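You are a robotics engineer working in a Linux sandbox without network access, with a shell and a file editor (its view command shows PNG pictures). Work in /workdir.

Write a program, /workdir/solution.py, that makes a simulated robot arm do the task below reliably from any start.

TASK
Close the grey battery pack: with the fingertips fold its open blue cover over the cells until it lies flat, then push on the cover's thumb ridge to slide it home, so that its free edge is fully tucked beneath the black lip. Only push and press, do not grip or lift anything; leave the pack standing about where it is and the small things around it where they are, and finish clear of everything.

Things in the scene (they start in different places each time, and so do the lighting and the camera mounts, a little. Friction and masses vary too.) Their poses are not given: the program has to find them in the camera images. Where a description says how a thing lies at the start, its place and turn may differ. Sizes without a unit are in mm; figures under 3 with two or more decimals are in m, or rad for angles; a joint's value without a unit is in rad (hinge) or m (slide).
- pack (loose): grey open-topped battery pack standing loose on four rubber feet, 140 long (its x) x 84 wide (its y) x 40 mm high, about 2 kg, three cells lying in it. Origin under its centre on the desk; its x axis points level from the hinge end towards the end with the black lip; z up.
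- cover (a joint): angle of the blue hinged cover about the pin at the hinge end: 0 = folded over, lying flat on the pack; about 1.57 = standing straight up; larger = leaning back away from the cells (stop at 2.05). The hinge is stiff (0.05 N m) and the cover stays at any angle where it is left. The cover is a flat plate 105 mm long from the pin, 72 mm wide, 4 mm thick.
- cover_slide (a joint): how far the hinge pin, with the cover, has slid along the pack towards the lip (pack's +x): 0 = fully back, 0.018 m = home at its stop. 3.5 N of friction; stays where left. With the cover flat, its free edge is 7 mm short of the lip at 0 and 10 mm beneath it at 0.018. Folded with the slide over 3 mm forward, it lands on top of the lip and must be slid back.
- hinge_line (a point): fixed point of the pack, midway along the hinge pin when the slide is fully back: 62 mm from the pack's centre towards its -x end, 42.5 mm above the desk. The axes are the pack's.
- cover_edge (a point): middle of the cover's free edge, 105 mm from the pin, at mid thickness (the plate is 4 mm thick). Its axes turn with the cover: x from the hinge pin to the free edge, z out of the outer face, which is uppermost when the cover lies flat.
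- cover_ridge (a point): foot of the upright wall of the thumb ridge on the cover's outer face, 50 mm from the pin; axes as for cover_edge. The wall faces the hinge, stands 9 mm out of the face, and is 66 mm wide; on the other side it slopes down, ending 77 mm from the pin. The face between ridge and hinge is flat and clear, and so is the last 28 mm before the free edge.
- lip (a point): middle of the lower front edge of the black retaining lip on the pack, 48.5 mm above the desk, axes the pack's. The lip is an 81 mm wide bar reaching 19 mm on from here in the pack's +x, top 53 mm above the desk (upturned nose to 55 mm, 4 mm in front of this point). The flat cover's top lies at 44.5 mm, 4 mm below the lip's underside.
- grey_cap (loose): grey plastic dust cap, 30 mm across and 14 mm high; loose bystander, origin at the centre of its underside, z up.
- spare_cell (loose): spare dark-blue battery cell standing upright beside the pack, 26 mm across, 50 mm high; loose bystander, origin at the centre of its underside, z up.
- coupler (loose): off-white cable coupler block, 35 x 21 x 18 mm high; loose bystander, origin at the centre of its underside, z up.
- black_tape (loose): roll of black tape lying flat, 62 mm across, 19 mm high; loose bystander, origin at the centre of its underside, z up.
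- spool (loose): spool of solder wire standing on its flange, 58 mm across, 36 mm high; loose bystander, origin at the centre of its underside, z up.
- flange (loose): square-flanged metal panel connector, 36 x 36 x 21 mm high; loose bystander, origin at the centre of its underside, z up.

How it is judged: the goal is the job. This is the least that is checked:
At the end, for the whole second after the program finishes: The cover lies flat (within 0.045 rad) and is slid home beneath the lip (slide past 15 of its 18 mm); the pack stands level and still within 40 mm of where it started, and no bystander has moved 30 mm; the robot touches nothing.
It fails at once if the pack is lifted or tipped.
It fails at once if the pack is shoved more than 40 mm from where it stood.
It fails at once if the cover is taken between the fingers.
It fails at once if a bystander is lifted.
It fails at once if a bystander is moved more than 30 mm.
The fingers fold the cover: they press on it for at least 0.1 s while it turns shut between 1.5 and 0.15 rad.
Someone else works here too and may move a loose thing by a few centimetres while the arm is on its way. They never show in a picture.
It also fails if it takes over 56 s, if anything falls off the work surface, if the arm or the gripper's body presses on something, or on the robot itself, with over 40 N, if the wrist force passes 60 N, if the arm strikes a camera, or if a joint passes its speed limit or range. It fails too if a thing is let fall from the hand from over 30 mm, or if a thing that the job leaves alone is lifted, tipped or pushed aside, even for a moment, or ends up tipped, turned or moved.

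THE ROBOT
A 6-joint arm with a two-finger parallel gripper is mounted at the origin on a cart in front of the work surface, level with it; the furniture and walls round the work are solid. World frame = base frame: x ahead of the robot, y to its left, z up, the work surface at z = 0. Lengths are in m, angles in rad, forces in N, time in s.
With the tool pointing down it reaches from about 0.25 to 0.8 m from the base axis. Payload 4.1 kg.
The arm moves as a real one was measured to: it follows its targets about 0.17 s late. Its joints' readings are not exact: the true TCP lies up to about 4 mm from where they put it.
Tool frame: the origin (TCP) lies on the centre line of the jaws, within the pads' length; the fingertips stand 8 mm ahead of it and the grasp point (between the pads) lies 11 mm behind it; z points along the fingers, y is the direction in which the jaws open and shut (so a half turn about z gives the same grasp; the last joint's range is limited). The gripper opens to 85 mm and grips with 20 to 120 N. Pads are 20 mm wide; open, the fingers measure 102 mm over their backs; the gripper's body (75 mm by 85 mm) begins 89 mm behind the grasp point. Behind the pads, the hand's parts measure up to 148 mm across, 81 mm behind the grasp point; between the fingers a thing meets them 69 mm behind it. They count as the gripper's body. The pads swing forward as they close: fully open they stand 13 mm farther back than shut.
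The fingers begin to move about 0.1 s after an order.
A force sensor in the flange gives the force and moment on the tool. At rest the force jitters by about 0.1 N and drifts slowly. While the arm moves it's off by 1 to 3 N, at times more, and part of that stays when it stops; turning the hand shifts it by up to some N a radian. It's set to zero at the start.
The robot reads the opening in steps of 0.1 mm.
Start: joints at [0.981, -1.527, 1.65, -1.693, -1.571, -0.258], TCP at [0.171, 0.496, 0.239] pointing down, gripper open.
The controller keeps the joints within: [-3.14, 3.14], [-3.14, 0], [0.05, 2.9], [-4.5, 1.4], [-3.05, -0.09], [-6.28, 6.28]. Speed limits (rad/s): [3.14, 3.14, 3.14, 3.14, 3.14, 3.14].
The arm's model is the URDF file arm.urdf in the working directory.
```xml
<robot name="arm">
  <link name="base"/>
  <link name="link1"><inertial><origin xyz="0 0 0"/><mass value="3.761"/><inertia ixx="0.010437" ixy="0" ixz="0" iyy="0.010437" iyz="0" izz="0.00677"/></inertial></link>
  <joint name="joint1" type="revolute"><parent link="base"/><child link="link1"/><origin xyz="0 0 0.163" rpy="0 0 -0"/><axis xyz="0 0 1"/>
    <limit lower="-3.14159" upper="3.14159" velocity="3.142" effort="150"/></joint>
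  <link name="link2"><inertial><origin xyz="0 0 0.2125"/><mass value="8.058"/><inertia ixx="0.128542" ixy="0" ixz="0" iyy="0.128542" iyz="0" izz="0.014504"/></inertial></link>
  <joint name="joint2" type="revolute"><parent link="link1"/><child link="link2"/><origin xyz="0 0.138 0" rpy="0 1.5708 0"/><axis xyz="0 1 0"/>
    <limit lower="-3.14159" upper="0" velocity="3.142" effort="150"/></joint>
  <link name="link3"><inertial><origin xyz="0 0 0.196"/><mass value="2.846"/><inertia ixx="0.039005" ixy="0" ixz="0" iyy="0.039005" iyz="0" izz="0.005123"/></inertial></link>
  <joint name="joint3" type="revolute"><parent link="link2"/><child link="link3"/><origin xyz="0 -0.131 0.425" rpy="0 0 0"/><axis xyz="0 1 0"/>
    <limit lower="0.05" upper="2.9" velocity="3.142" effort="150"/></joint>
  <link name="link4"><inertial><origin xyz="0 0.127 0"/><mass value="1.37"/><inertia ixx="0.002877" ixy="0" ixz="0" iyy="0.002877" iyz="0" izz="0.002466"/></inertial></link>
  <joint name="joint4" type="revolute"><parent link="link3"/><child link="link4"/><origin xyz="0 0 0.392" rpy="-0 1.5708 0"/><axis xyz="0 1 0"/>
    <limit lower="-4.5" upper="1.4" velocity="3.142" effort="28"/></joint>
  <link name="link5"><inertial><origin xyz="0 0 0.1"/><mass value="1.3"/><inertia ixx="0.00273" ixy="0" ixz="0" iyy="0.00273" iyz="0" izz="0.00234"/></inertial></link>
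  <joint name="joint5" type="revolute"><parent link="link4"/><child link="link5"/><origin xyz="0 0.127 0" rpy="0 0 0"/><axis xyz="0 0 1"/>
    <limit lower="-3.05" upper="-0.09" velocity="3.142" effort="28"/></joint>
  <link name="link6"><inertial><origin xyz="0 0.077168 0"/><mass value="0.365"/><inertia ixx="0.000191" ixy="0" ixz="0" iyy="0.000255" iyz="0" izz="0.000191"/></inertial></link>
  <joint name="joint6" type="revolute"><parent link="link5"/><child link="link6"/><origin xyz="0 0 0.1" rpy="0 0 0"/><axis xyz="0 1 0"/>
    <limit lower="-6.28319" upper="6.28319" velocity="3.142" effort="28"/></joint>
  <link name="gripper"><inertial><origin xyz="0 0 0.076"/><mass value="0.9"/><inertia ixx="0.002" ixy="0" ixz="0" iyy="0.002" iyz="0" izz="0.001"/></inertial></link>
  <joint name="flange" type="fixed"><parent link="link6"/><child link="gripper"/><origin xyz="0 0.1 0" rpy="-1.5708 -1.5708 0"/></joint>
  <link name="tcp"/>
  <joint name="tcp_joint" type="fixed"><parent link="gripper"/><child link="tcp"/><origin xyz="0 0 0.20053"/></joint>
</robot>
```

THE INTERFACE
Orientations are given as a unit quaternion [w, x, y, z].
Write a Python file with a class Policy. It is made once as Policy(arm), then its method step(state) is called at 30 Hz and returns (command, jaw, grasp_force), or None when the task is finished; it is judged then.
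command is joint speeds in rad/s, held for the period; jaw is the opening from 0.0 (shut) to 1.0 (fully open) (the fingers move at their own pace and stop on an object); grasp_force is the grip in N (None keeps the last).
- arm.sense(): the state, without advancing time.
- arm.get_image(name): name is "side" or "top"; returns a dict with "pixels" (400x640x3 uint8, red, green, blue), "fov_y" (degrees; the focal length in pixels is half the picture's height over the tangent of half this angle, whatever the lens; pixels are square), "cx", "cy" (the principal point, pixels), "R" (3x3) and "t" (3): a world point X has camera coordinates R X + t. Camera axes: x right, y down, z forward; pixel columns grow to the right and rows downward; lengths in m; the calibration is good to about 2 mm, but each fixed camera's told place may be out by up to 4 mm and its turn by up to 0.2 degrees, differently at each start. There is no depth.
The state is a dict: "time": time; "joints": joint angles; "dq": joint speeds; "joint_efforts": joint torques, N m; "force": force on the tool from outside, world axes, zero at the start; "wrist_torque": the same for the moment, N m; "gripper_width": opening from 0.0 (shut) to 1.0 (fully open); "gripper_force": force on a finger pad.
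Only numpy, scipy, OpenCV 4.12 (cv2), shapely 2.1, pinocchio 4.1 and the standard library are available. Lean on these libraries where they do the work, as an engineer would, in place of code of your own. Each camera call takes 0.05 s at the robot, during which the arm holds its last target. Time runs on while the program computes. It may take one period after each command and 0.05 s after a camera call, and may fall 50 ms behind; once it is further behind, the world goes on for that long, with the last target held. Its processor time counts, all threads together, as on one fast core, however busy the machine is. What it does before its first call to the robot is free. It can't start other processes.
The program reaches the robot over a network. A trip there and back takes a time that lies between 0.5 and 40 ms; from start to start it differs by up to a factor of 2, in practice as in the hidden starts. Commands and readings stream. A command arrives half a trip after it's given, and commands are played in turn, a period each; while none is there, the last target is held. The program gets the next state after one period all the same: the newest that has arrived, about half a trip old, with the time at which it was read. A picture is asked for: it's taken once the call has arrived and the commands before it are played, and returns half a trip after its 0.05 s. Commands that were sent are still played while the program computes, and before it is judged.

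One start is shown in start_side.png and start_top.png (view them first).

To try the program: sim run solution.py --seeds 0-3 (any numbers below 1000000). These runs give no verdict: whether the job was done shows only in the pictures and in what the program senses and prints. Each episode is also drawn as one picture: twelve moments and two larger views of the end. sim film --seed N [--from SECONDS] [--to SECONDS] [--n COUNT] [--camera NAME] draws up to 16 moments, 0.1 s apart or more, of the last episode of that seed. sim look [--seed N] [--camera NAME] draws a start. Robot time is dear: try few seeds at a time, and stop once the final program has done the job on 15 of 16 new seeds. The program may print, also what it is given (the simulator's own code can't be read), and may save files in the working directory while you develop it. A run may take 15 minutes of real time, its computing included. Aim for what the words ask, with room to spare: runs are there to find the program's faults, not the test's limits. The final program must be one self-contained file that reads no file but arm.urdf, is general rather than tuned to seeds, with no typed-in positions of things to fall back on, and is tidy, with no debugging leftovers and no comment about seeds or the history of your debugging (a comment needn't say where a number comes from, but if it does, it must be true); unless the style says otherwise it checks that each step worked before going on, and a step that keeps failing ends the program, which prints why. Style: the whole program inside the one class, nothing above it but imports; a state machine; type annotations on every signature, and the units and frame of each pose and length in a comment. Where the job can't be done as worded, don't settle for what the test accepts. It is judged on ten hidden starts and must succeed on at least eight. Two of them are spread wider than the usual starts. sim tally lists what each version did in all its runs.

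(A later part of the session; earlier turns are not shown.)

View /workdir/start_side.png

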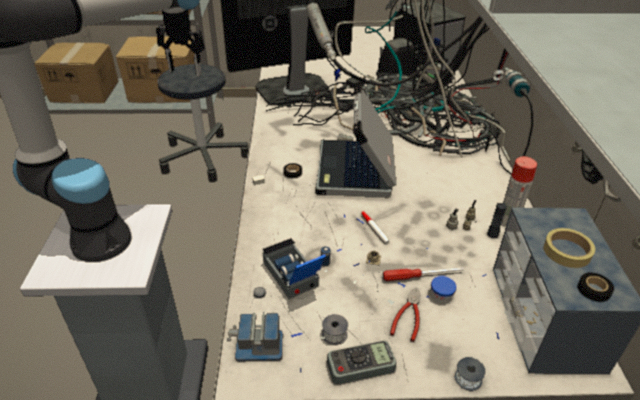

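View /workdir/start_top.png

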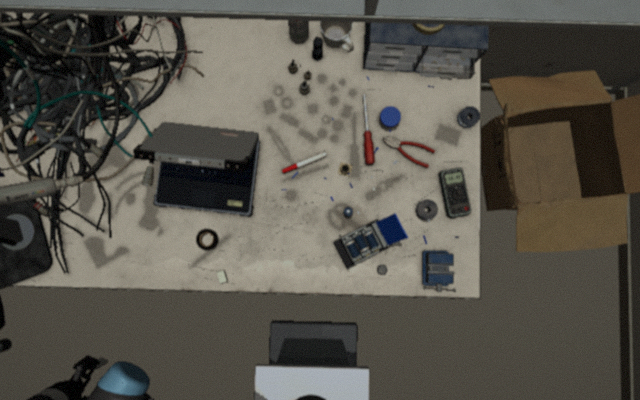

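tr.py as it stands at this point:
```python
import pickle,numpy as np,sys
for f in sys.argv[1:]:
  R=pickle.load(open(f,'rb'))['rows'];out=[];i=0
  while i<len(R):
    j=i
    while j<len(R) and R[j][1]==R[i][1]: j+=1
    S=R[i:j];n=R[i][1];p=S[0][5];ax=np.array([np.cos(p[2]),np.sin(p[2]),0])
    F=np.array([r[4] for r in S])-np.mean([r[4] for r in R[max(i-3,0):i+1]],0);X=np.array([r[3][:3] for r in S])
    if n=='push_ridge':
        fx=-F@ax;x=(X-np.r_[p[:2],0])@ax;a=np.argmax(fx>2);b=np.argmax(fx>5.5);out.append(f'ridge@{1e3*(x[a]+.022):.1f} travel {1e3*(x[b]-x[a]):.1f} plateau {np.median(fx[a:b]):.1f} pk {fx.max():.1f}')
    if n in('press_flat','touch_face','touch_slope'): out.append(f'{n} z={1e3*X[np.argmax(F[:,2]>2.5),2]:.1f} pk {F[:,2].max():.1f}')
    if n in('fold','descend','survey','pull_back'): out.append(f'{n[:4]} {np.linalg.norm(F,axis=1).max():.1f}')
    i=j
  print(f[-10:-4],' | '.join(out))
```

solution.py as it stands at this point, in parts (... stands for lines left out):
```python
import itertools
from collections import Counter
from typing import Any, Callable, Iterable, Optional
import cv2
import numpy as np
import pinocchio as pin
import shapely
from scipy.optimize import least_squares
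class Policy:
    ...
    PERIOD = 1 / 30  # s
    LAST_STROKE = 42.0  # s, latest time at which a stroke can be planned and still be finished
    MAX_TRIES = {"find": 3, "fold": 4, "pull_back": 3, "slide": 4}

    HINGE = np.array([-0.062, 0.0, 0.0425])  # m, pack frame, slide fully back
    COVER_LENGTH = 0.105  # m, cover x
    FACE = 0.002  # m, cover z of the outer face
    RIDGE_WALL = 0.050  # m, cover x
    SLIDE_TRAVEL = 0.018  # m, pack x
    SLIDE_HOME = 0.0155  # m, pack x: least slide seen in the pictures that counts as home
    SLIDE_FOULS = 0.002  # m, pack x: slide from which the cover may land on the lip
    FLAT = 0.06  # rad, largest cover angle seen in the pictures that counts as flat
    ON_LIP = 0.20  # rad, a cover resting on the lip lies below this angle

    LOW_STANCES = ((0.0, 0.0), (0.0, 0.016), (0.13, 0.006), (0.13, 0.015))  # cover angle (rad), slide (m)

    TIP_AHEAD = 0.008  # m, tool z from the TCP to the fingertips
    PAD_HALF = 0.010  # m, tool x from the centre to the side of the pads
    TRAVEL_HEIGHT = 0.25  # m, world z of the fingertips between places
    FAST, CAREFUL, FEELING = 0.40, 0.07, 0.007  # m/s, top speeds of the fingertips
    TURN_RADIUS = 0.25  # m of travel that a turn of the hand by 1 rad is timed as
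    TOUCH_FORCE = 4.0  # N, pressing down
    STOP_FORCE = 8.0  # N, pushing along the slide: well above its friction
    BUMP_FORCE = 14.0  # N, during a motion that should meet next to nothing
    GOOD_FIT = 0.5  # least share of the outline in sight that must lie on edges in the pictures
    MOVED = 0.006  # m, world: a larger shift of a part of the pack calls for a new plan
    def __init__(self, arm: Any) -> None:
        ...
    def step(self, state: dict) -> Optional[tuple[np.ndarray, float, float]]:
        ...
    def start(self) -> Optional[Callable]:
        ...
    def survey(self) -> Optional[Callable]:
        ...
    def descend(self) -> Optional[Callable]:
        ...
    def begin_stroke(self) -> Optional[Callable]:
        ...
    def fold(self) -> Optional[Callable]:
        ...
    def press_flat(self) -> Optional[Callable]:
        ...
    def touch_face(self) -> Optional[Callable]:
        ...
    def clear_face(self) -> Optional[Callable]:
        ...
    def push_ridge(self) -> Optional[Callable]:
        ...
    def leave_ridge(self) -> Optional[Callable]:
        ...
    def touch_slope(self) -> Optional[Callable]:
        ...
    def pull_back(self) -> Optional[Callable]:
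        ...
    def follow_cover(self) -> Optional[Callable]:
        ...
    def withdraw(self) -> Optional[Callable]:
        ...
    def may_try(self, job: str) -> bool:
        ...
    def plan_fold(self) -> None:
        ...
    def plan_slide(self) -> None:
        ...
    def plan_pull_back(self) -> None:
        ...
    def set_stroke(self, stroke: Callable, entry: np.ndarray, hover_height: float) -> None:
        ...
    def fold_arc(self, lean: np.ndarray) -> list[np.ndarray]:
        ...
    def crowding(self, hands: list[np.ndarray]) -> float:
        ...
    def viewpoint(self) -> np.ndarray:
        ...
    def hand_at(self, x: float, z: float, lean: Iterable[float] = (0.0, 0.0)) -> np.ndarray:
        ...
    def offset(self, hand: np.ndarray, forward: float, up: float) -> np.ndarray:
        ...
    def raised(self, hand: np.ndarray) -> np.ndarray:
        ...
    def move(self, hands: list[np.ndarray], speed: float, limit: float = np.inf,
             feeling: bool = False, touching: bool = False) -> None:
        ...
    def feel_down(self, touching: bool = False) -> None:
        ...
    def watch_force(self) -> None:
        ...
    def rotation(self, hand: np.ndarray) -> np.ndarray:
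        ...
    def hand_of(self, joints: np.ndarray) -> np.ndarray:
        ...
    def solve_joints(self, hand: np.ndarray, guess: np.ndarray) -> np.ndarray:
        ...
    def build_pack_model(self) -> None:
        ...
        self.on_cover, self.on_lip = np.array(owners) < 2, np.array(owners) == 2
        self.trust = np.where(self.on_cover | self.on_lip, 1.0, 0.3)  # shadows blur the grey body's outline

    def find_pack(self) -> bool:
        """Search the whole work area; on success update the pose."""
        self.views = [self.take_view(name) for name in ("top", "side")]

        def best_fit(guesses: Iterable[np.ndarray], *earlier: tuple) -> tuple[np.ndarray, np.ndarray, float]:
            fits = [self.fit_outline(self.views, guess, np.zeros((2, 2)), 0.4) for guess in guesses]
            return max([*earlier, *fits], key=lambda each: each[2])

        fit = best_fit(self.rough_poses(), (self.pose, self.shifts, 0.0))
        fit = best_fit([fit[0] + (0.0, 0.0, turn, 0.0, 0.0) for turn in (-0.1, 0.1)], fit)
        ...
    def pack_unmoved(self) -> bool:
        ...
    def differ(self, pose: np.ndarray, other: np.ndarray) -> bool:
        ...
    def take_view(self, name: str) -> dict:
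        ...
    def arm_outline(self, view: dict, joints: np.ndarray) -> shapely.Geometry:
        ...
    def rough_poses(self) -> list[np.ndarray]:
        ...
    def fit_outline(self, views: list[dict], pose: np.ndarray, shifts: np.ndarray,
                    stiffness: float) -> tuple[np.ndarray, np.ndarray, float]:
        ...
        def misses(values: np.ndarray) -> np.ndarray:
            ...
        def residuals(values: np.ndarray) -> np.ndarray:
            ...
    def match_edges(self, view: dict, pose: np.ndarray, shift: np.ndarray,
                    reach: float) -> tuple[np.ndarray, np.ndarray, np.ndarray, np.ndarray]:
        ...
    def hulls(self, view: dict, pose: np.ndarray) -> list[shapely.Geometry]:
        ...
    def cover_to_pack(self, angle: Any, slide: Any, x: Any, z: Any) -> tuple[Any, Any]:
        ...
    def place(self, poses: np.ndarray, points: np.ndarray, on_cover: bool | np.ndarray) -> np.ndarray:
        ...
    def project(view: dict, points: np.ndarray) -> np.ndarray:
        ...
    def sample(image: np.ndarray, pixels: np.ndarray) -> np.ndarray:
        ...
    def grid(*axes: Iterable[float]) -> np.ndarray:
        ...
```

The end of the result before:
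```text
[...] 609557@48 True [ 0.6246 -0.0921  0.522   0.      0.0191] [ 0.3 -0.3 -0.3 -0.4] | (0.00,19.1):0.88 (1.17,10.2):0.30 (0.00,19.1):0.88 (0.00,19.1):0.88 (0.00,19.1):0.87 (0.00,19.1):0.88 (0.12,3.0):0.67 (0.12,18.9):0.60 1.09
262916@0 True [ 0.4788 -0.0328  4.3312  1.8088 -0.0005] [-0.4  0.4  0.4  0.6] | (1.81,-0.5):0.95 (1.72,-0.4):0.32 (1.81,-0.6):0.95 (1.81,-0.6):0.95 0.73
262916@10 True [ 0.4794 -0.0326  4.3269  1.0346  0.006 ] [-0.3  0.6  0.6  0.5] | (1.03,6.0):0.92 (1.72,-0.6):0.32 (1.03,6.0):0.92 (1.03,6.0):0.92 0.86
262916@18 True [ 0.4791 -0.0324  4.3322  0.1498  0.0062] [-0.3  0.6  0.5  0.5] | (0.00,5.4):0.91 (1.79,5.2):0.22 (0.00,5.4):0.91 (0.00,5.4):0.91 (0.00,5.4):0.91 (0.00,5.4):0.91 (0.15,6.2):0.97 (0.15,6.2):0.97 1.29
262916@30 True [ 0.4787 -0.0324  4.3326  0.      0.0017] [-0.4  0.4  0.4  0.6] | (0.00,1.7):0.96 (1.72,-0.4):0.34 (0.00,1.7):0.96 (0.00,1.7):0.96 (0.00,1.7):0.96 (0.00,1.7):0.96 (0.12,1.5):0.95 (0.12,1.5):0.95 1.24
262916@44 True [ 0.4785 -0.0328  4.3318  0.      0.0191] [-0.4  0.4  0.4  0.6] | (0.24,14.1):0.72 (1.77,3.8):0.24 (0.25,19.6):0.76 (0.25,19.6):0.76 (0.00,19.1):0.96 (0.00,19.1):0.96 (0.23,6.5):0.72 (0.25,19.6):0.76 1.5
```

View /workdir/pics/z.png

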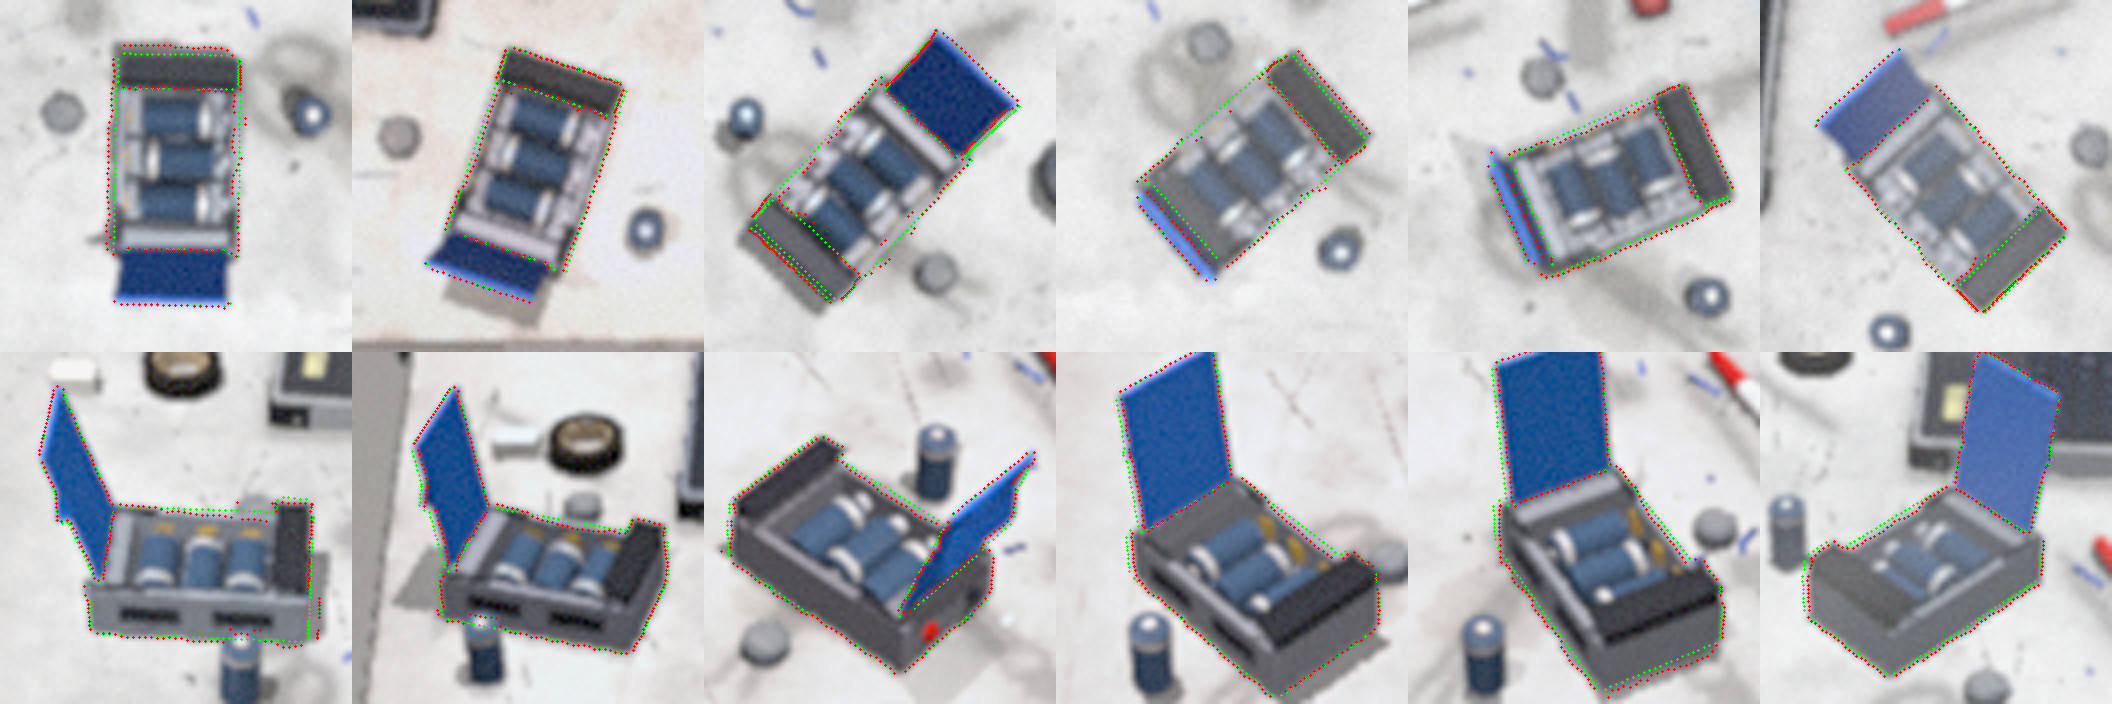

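```bash
cd /workdir; python3 - <<'E'
s=open('solution.py').read()
def rep(a,b):
    global s
    assert s.count(a)==1,a
    s=s.replace(a,b)
rep('''        def best_fit(''','''        def merit(fit: tuple[np.ndarray, np.ndarray, float]) -> float:
            """The match, less a margin for a cover left just above flat with no lip beneath it."""
            angle, slide = fit[0][3:]
            return fit[2] - 0.05 * (self.FLAT < angle < self.ON_LIP and slide < self.SLIDE_FOULS)

        def best_fit(''')
rep("max([*earlier, *fits], key=lambda each: each[2])","max([*earlier, *fits], key=merit)")
rep("SLIDE_FOULS = 0.002  # m, pack x: slide from which the cover may land on the lip","SLIDE_FOULS = 0.003  # m, pack x: slide from which the cover lands on the lip")
open('solution.py','w').write(s)
E
cat solution.py logger.txt > dev.py; rm -rf old; mkdir old; mv logs/* old/; sim run dev.py --seeds 13,31,35,40,41,18 | grep -v 'fit \|^      [0-9.]* [a-z_]* $'; python3 tr.py logs/*.pkl
```

```text
seed 13: ran (28.32 s, 1.89 s of it while the program computed)
  peaks (forces smoothed over 0.04 s; joint_speed as a share of its limit): {'wrist_N': 10.71, 'joint_speed': 0.49}
  printed:
    0.0 s: pack at [0.468 0.155] m, yaw 2.52 rad, cover at 1.668 rad, slide 3.0 mm
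       check [-0.0007 -0.0007  0.0103  0.0224  0.0005] 0.96
       check [-0.0004 -0.0004 -0.0072  0.0393  0.0002] 0.97
      5.2 fold [0. 0.]
    11.9 s: pack at [0.469 0.155] m, yaw 2.50 rad, cover at -0.000 rad, slide 3.8 mm
       check [ 0.0004 -0.0005 -0.0061 -0.0001  0.0017] 0.96
       check [ 0.0005 -0.0005 -0.006   0.      0.0038] 0.95
    26.1 s: pack at [0.468 0.156] m, yaw 2.50 rad, cover at 0.000 rad, slide 20.1 mm
    Done: the cover lies flat and is slid home.
    logs/r1799221108248183937.pkl
seed 31: ran (29.88 s, 1.97 s of it while the program computed)
  peaks (forces smoothed over 0.04 s; joint_speed as a share of its limit): {'wrist_N': 11.62, 'joint_speed': 0.45}
  printed:
    0.0 s: pack at [ 0.566 -0.124] m, yaw 2.39 rad, cover at 1.902 rad, slide -0.5 mm
       check [0.0002 0.0002 0.0017 0.0197 0.0015] 0.73
       check [0.001  0.0011 0.0026 0.0162 0.0016] 0.72
      6.0 fold [0. 0.]
    12.9 s: pack at [ 0.568 -0.123] m, yaw 2.39 rad, cover at -0.000 rad, slide 2.5 mm
       check [-0.     -0.0002  0.0033 -0.      0.0025] 0.93
       check [ 0.     -0.0002  0.0039 -0.      0.0028] 0.92
    27.6 s: pack at [ 0.568 -0.123] m, yaw 2.39 rad, cover at 0.000 rad, slide 20.4 mm
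    Done: the cover lies flat and is slid home.
    logs/r1799221109739929799.pkl
seed 35: ran (28.69 s, 2.06 s of it while the program computed)
  peaks (forces smoothed over 0.04 s; joint_speed as a share of its limit): {'wrist_N': 14.03, 'joint_speed': 0.51}
  printed:
    0.0 s: pack at [ 0.512 -0.11 ] m, yaw 5.43 rad, cover at 1.669 rad, slide -0.2 mm
       check [ 0.0021 -0.0036  0.011  -0.0177 -0.0028] 0.59
       check [-0.0001 -0.0004  0.0073 -0.029  -0.    ] 0.65
      5.3 fold [0. 0.]
    11.9 s: pack at [ 0.512 -0.108] m, yaw 5.43 rad, cover at 0.000 rad, slide 2.7 mm
       check [ 0.0019 -0.0024  0.0005 -0.     -0.0032] 0.81
       check [ 0.0015 -0.0019 -0.0019 -0.     -0.0022] 0.86
    26.4 s: pack at [ 0.514 -0.111] m, yaw 5.43 rad, cover at 0.000 rad, slide 18.1 mm
    Done: the cover lies flat and is slid home.
    logs/r1799221104299333936.pkl
seed 40: ran (28.94 s, 2.12 s of it while the program computed)
  peaks (forces smoothed over 0.04 s; joint_speed as a share of its limit): {'wrist_N': 11.68, 'joint_speed': 0.42}
  printed:
    0.0 s: pack at [ 0.606 -0.123] m, yaw 5.14 rad, cover at 1.702 rad, slide 0.2 mm
       check [-0.0001 -0.      0.0036 -0.0143  0.0006] 0.71
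       check [ 0.0001  0.      0.0021 -0.0111  0.0005] 0.71
      5.3 fold [0. 0.]
    12.0 s: pack at [ 0.607 -0.123] m, yaw 5.13 rad, cover at 0.000 rad, slide 3.3 mm
       check [-0.0001  0.0003  0.0012 -0.      0.0001] 0.82
       check [ 0.0004 -0.001  -0.0084 -0.     -0.0012] 0.82
    26.6 s: pack at [ 0.608 -0.124] m, yaw 5.13 rad, cover at 0.000 rad, slide 19.7 mm
    Done: the cover lies flat and is slid home.
    logs/r1799221116319668664.pkl
seed 41: ran (29.84 s, 1.46 s of it while the program computed)
  peaks (forces smoothed over 0.04 s; joint_speed as a share of its limit): {'wrist_N': 10.85, 'joint_speed': 0.32}
  printed:
    0.0 s: pack at [0.573 0.05 ] m, yaw 3.89 rad, cover at 1.777 rad, slide -3.0 mm
       check [ 0.0001 -0.0002 -0.0024 -0.0027  0.    ] 0.83
       check [ 0.0002  0.      0.0008 -0.002   0.    ] 0.84
      5.3 fold [0.25 0.5 ]
    13.3 s: pack at [0.575 0.051] m, yaw 3.89 rad, cover at 0.000 rad, slide 0.6 mm
       check [ 0.0007 -0.0002  0.0104 -0.     -0.0005] 0.93
       check [ 0.0008 -0.0002  0.0107 -0.      0.0002] 0.93
    27.7 s: pack at [0.575 0.051] m, yaw 3.89 rad, cover at 0.000 rad, slide 17.5 mm
    Done: the cover lies flat and is slid home.
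    logs/r1799221180322578708.pkl
seed 18: ran (29.71 s, 2.03 s of it while the program computed)
  peaks (forces smoothed over 0.04 s; joint_speed as a share of its limit): {'wrist_N': 11.45, 'joint_speed': 0.47}
  printed:
    0.0 s: pack at [0.569 0.066] m, yaw 2.74 rad, cover at 1.944 rad, slide -0.0 mm
       check [-0.     -0.0001 -0.0012  0.0108  0.0003] 0.84
       check [-0.0001 -0.0004 -0.0072 -0.0045  0.0001] 0.86
      6.1 fold [0. 0.]
    13.2 s: pack at [0.57  0.068] m, yaw 2.74 rad, cover at -0.000 rad, slide 1.8 mm
       check [-0.     -0.001   0.0072 -0.      0.0006] 0.93
       check [-0.     -0.001   0.005  -0.      0.0006] 0.92
    27.6 s: pack at [0.57  0.068] m, yaw 2.74 rad, cover at 0.000 rad, slide 19.9 mm
    Done: the cover lies flat and is slid home.
    logs/r1799221184081526758.pkl
seed 13 drawn, picture: /workdir/pics/film_59_13.png
seed 18 drawn, picture: /workdir/pics/film_59_18.png
seed 31 drawn, picture: /workdir/pics/film_59_31.png
seed 35 drawn, picture: /workdir/pics/film_59_35.png
seed 40 drawn, picture: /workdir/pics/film_59_40.png
seed 41 drawn, picture: /workdir/pics/film_59_41.png
6 run
333936 surv 3.5 | desc 1.2 | fold 1.6 | press_flat z=47.7 pk 6.6 | surv 3.1 | desc 1.0 | touch_face z=42.7 pk 12.0 | ridge@1.7 travel 18.0 plateau 3.8 pk 12.7 | surv 0.5
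183937 surv 6.2 | desc 0.9 | fold 1.4 | press_flat z=47.0 pk 6.2 | surv 2.7 | desc 1.0 | touch_face z=42.7 pk 11.2 | ridge@1.7 travel 17.0 plateau 3.7 pk 10.6 | surv 0.3
929799 surv 4.1 | desc 1.0 | fold 1.6 | press_flat z=48.1 pk 6.3 | surv 3.0 | desc 0.7 | touch_face z=42.5 pk 9.7 | ridge@2.5 travel 17.5 plateau 3.5 pk 11.6 | surv 0.4
668664 surv 3.3 | desc 0.9 | fold 1.3 | press_flat z=47.8 pk 5.8 | surv 3.0 | desc 1.0 | touch_face z=42.7 pk 9.6 | ridge@1.3 travel 17.8 plateau 3.8 pk 11.1 | surv 0.4
578708 surv 3.1 | desc 1.1 | fold 1.6 | press_flat z=48.2 pk 7.1 | surv 3.3 | desc 0.6 | touch_face z=42.6 pk 10.9 | ridge@1.2 travel 17.3 plateau 3.9 pk 11.1 | surv 0.3
526758 surv 6.4 | desc 0.8 | fold 1.5 | press_flat z=47.0 pk 6.1 | surv 2.6 | desc 0.8 | touch_face z=42.5 pk 9.7 | ridge@-0.6 travel 18.1 plateau 3.6 pk 11.8 | surv 0.3
```

```bash
cd /workdir; sim film --seed 41 --from 3.5 --to 11 --n 9 --camera side; awk 'length>120' solution.py; sed -n 1,330p solution.py
```

```text
picture: /workdir/pics/part_0_41.png
import itertools
from collections import Counter
from typing import Any, Callable, Iterable, Optional

import cv2
import numpy as np
import pinocchio as pin
import shapely
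from scipy.optimize import least_squares


class Policy:
    """Closes the battery pack with the shut fingertips: fold the cover, then slide it home.

    A state machine. Each state is a method that runs with the arm at rest, may start one
    motion, and names the state that follows it. After every stroke the arm withdraws and
    `survey` decides from fresh pictures what is still to do.

    Units are m, rad, N and s. Frames and poses:
      world  the robot's base frame.
      pack   origin on the desk under the pack's centre, x towards the lip, z up.
      cover  origin on the hinge pin, x towards the free edge, z out of the outer face.
      pose   [x, y (m, world), yaw (rad, world), cover angle (rad), slide (m, pack x)].
      hand   [x, y, z of the fingertips' centre (m, world), heading of the tool's x (rad,
             world), lean from pointing down (rotation vector about world x and y, rad)].
    """

    PERIOD = 1 / 30  # s
    LAST_STROKE = 42.0  # s, latest time at which a stroke can be planned and still be finished
    MAX_TRIES = {"find": 3, "fold": 4, "pull_back": 3, "slide": 4}

    HINGE = np.array([-0.062, 0.0, 0.0425])  # m, pack frame, slide fully back
    COVER_LENGTH = 0.105  # m, cover x
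    FACE = 0.002  # m, cover z of the outer face
    RIDGE_WALL = 0.050  # m, cover x
    SLIDE_TRAVEL = 0.018  # m, pack x
    SLIDE_HOME = 0.0155  # m, pack x: least slide seen in the pictures that counts as home
    SLIDE_FOULS = 0.003  # m, pack x: slide from which the cover lands on the lip
    FLAT = 0.06  # rad, largest cover angle seen in the pictures that counts as flat
    ON_LIP = 0.20  # rad, a cover resting on the lip lies below this angle

    LOW_STANCES = ((0.0, 0.0), (0.0, 0.016), (0.13, 0.006), (0.13, 0.015))  # cover angle (rad), slide (m)

    TIP_AHEAD = 0.008  # m, tool z from the TCP to the fingertips
    PAD_HALF = 0.010  # m, tool x from the centre to the side of the pads
    TRAVEL_HEIGHT = 0.25  # m, world z of the fingertips between places
    FAST, CAREFUL, FEELING = 0.40, 0.07, 0.007  # m/s, top speeds of the fingertips
    TURN_RADIUS = 0.25  # m of travel that a turn of the hand by 1 rad is timed as
    TOUCH_FORCE = 4.0  # N, pressing down
    STOP_FORCE = 8.0  # N, pushing along the slide: well above its friction
    BUMP_FORCE = 14.0  # N, during a motion that should meet next to nothing

    GOOD_FIT = 0.5  # least share of the outline in sight that must lie on edges in the pictures
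    MOVED = 0.006  # m, world: a larger shift of a part of the pack calls for a new plan

    def __init__(self, arm: Any) -> None:
        self.arm = arm
        self.model = pin.buildModelFromUrdf("arm.urdf")
        self.data = self.model.createData()
        self.tcp = self.model.getFrameId("tcp")
        self.build_pack_model()

        self.state: Optional[Callable] = self.start
        self.sensed: dict = {}
        self.tries: Counter = Counter()
        self.outcome = ""
        self.stop_felt = False  # whether the last push on the ridge ended at the slide's stop

        self.pose = np.zeros(5)
        self.shifts = np.zeros((2, 2))  # px, calibration error of each camera
        self.quality = 0.0  # share of the outline that matched in the last clear view
        self.views: list[dict] = []
        self.alarm = False  # whether the last look past the arm doubted the pose
        self.false_alarm = False  # whether a clear view then confirmed it: the arm hides too much there
        self.stroke: Optional[Callable] = None  # state that begins the planned stroke
        self.entry = np.zeros(6)  # hand at which that stroke begins
        self.hover = np.zeros(6)  # hand above the entry, clear of the cover
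        self.lean = np.zeros(2)  # rad, towards pack x and y, while the cover stands high

        self.joints = np.zeros(6)  # rad, as commanded
        self.hand = np.zeros(6)  # as commanded
        self.path: list[np.ndarray] = []  # hands still to command, one per period
        self.rest = 0  # periods still to wait for the arm to catch up
        self.forces: list[np.ndarray] = []  # N, world, latest readings
        self.tare = np.zeros(3)  # N, world
        self.limit = np.inf  # N
        self.against: Optional[np.ndarray] = None  # unit vector, world, along which the limit holds
        self.stopped = False  # whether the force limit ended the last motion

    def step(self, state: dict) -> Optional[tuple[np.ndarray, float, float]]:
        self.sensed = state
        self.forces = self.forces[-4:] + [np.asarray(state["force"])]
        self.watch_force()
        if not self.path and not self.rest:
            if self.state is None:
                print(self.outcome)
                return None
            self.state = self.state()
        if self.path:
            self.hand = self.path.pop(0)
        elif self.rest:
            self.rest -= 1
        joints = self.solve_joints(self.hand, self.joints)
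        speed = (joints - self.joints) / self.PERIOD
        speed /= max(1.0, np.abs(speed).max() / 2.5)
        self.joints = self.joints + speed * self.PERIOD
        return speed, 0.0, 20.0

    # ------------------------------------------------------------------ states

    def start(self) -> Optional[Callable]:
        self.joints = np.array(self.sensed["joints"])
        self.hand = self.hand_of(self.joints)
        return self.survey

    def survey(self) -> Optional[Callable]:
        """Find the pack from a clear view and choose the next stroke."""
        if not self.find_pack():
            if not self.may_try("find"):
                return None
            return self.withdraw if self.pose.any() else self.survey
        angle, slide = self.pose[3:]
        print(f"{self.sensed['time']:.1f} s: pack at {self.pose[:2].round(3)} m, yaw {self.pose[2]:.2f} rad, "
              f"cover at {angle:.3f} rad, slide {1000 * slide:.1f} mm")
        if angle < self.FLAT and slide > self.SLIDE_HOME and self.stop_felt:
            self.outcome = "Done: the cover lies flat and is slid home."
            return None
        if angle < self.FLAT:
            job, plan = "slide", self.plan_slide
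        elif angle < self.ON_LIP and slide > self.SLIDE_FOULS:
            job, plan = "pull_back", self.plan_pull_back
        else:
            job, plan = "fold", self.plan_fold
        if not self.may_try(job):
            return None
        plan()
        self.move([self.raised(self.hand), self.raised(self.hover), self.hover], self.FAST, self.BUMP_FORCE)
        return self.descend

    def descend(self) -> Optional[Callable]:
        if self.stopped or not self.pack_unmoved():
            return self.withdraw
        self.move([self.entry], self.CAREFUL, self.BUMP_FORCE / 2)
        return self.begin_stroke

    def begin_stroke(self) -> Optional[Callable]:
        if self.stopped or not self.pack_unmoved():
            return self.withdraw
        return self.stroke

    def fold(self) -> Optional[Callable]:
        """Sweep the cover round its hinge until just above where it could meet the lip."""
        self.move(self.fold_arc(self.lean)[1:], self.CAREFUL, self.BUMP_FORCE)
        return self.press_flat

    def press_flat(self) -> Optional[Callable]:
        if self.stopped:
            return self.withdraw
        self.feel_down()
        return self.withdraw

    def touch_face(self) -> Optional[Callable]:
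        """Feel for the face behind the ridge, whose wall is too low to aim at by sight."""
        self.feel_down()
        return self.clear_face

    def clear_face(self) -> Optional[Callable]:
        if not self.stopped:
            print("The fingertips did not meet the cover.")
            return self.withdraw
        self.move([self.offset(self.hand, 0.0, 0.003)], self.CAREFUL)
        return self.push_ridge

    def push_ridge(self) -> Optional[Callable]:
        """Push until the slide's stop is felt, or a little past where it should be."""
        end = self.hand_at(self.HINGE[0] + self.RIDGE_WALL + self.SLIDE_TRAVEL - self.PAD_HALF + 0.010, self.hand[2])
        self.move([end], self.FEELING, self.STOP_FORCE, feeling=True)
        return self.leave_ridge

    def leave_ridge(self) -> Optional[Callable]:
        self.stop_felt = self.stopped
        if not self.stopped:
            print("The slide's stop was not felt.")
        self.move([self.offset(self.hand, -0.006, 0.002)], self.CAREFUL)
        return self.withdraw

    def touch_slope(self) -> Optional[Callable]:
        self.feel_down()
        return self.pull_back

    def pull_back(self) -> Optional[Callable]:
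        """Wedge the fingertips a short way against the ridge's slope, drawing the cover off the lip."""
        if not self.stopped:
            print("The fingertips did not meet the cover.")
            return self.withdraw
        self.move([self.offset(self.hand, -0.007, 0.0)], 2 * self.FEELING, self.STOP_FORCE + 2.0,
                  feeling=True, touching=True)
        return self.follow_cover

    def follow_cover(self) -> Optional[Callable]:
        """Follow the sinking cover down, until its rear stop is felt or the slope is used up."""
        if self.stopped or np.linalg.norm(self.hand[:2] - self.entry[:2]) > self.pose[4] + 0.020:
            return self.withdraw
        self.feel_down(touching=True)
        return self.pull_back

    def withdraw(self) -> Optional[Callable]:
        """Rise straight up, then move to where both cameras see the whole pack."""
        self.move([self.raised(self.hand), self.viewpoint()], self.FAST)
        return self.survey

    def may_try(self, job: str) -> bool:
        """Count a try at `job`; if none is left, note why the program ends."""
        self.tries[job] += 1
        if self.tries[job] > self.MAX_TRIES[job]:
            self.outcome = f"Giving up: step '{job}' did not work in {self.MAX_TRIES[job]} tries."
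        elif self.sensed["time"] > self.LAST_STROKE:
            self.outcome = f"Giving up: no time is left for step '{job}'."
        return not self.outcome

    # ---------------------------------------------------------------- planning

    def plan_fold(self) -> None:
        """Enter behind the cover, leaning the hand only as far as things nearby demand."""
        leans = self.grid((0.0, 0.25), (0.0, -0.25, 0.25, -0.5, 0.5))  # rad, towards pack x and y
        costs = [self.crowding(self.fold_arc(lean)[::3]) + 0.1 * np.linalg.norm(lean) for lean in leans]
        self.lean = leans[np.argmin(costs)]
        edge_height = self.HINGE[2] + self.COVER_LENGTH * np.sin(self.pose[3])  # m, world z
        self.set_stroke(self.fold, self.fold_arc(self.lean)[0], edge_height + 0.035)

    def plan_slide(self) -> None:
        """Enter above the flat face, midway between the hinge and the ridge."""
        x = self.HINGE[0] + np.clip(self.pose[4], 0.0, self.SLIDE_TRAVEL) + self.RIDGE_WALL / 2  # m, pack frame
        self.set_stroke(self.touch_face, self.hand_at(x, self.HINGE[2] + self.FACE + 0.010), 0.085)

    def plan_pull_back(self) -> None:
        """Enter with the rear of the fingertips above the lower part of the ridge's slope."""
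        x = self.HINGE[0] + self.pose[4] + 0.070 + self.PAD_HALF  # m, pack frame
        self.set_stroke(self.touch_slope, self.hand_at(x, 0.070), 0.095)

    def set_stroke(self, stroke: Callable, entry: np.ndarray, hover_height: float) -> None:
        """`entry` is a hand; `hover_height` is in m, world z."""
        self.stroke, self.entry = stroke, entry
        self.hover = self.offset(entry, 0.0, max(hover_height - entry[2], 0.0))

    def fold_arc(self, lean: np.ndarray) -> list[np.ndarray]:
        """Hands from a standoff behind the cover to the end of the sweep; `lean` as self.lean.

        While the cover leans back its free edge rides on the side of the pads; past upright
        the fingertips' leading edge bears on the flat strip inside the free edge.
        """
        first = self.pose[3]
        hands = []
        for angle in np.linspace(first, min(first, 0.17), 25):
            tilt = lean * np.clip((angle - 0.5) / 0.8, 0.0, 1.0)
            inward = min(angle, np.pi / 2 - tilt[0])  # rad, from pack x: the line from tips to free edge
            depth = 0.019 + 0.015 * max(angle - np.pi / 2, 0.0)  # m, along that line
            edge = self.cover_to_pack(angle, self.pose[4], self.COVER_LENGTH, self.FACE)
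            x = edge[0] - depth * np.cos(inward) - self.PAD_HALF * np.cos(tilt[0])  # m, pack frame
            z = edge[1] - depth * np.sin(inward) + self.PAD_HALF * np.sin(tilt[0])  # m, pack frame
            hands.append(self.hand_at(x, z, tilt))
        normal = min(first, np.pi / 2 + 0.25)  # rad, cover angle whose normal the standoff lies on
        return [self.offset(hands[0], -0.020 * np.sin(normal), 0.020 * np.cos(normal))] + hands

    def crowding(self, hands: list[np.ndarray]) -> float:
        """Largest share of the hand's wide parts that neither camera shows to be in free space."""
        parts = self.grid((-0.035, 0.0, 0.035), np.linspace(-0.08, 0.08, 7), (-0.065, -0.095))  # m, tool, from the tips
        points = np.array([hand[:3] + parts @ self.rotation(hand).T for hand in hands])  # m, world
        doubt = np.ones(points.shape[:2])
        for view in self.views:
            covered = (view["grey"] < 0.7).astype(np.float32)
            if view["name"] == "top":
                for hull in self.hulls(view, self.pose):
                    cv2.fillConvexPoly(covered, shapely.get_coordinates(hull.buffer(3)).astype(np.int32), 0.0)
            doubt *= self.sample(cv2.blur(covered, (7, 7)), self.project(view, points))
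        return float(doubt.mean(axis=1).max())

    def viewpoint(self) -> np.ndarray:
        """The nearest hand, on the robot's side of the pack, that hides none of it."""
        reach, bearing = np.hypot(*self.pose[:2]), np.arctan2(self.pose[1], self.pose[0])  # m, rad, world
        hands, costs = [], []
        for back, turn in self.grid((0.12, 0.20), (-0.5, -0.25, 0.0, 0.25, 0.5)):
            radius = np.clip(reach - back, 0.33, 0.50)  # m, from the base axis
            hand = np.array([radius * np.cos(bearing + turn), radius * np.sin(bearing + turn),
                             self.TRAVEL_HEIGHT, self.hand[3], 0.0, 0.0])
            joints = self.solve_joints(hand, self.joints)
            hidden = sum(self.arm_outline(view, joints).intersection(
                shapely.union_all(self.hulls(view, self.pose)).buffer(8)).area for view in self.views)  # px^2
            hands.append(hand)
            costs.append(np.linalg.norm(hand[:2] - self.hand[:2]) + 0.002 * hidden)
        return hands[np.argmin(costs)]

    def hand_at(self, x: float, z: float, lean: Iterable[float] = (0.0, 0.0)) -> np.ndarray:
        """The hand with its tips at (x, 0, z) (m, pack frame), leaning towards pack x and y (rad)."""
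        yaw = self.pose[2]
        turn = pin.rpy.rpyToMatrix(0.0, 0.0, yaw)[:2, :2]
        heading = yaw + np.pi * np.round((self.hand[3] - yaw) / np.pi)
        towards = turn @ lean
        return np.r_[self.pose[:2] + turn @ (x, 0.0), z, heading, -towards[1], towards[0]]

    def offset(self, hand: np.ndarray, forward: float, up: float) -> np.ndarray:
        """`hand` shifted along pack x and z (m)."""
        return hand + np.array([forward * np.cos(self.pose[2]), forward * np.sin(self.pose[2]), up, 0.0, 0.0, 0.0])

    def raised(self, hand: np.ndarray) -> np.ndarray:
        return self.offset(hand, 0.0, self.TRAVEL_HEIGHT - hand[2])

    # ------------------------------------------------------------------ motion

    def move(self, hands: list[np.ndarray], speed: float, limit: float = np.inf,
             feeling: bool = False, touching: bool = False) -> None:
        """Start a motion through `hands` at up to `speed` (m/s) that ends if the force passes `limit` (N).

        A feeling motion is straight, keeps an even speed and heeds only the force opposing it.
        The force sensor is zeroed first, unless the fingertips are already touching something.
        """
        knots = np.array([self.hand, *hands])
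        legs = np.linalg.norm(np.diff(knots, axis=0) * np.repeat([1.0, self.TURN_RADIUS], 3), axis=1)
        along = np.r_[0.0, np.cumsum(legs)]  # m
        even = np.linspace(0.0, along[-1], int(along[-1] / speed / self.PERIOD) + 2)
        path = np.column_stack([np.interp(even, along, column) for column in knots.T])
        window = np.hanning(5 if feeling else 13)[1:-1]  # rounds off the start, the corners and the end
        padded = np.pad(path, ((len(window) - 1,) * 2, (0, 0)), mode="edge")
        self.path = list(np.column_stack([np.convolve(column, window / window.sum(), "valid") for column in padded.T]))
        self.rest, self.limit, self.stopped = 9, limit, False
        if not touching:
            self.tare = np.mean(self.forces, axis=0)
        course = knots[-1, :3] - knots[0, :3]
        self.against = -course / np.linalg.norm(course) if feeling else None
```

View /workdir/pics/part_0_41.png

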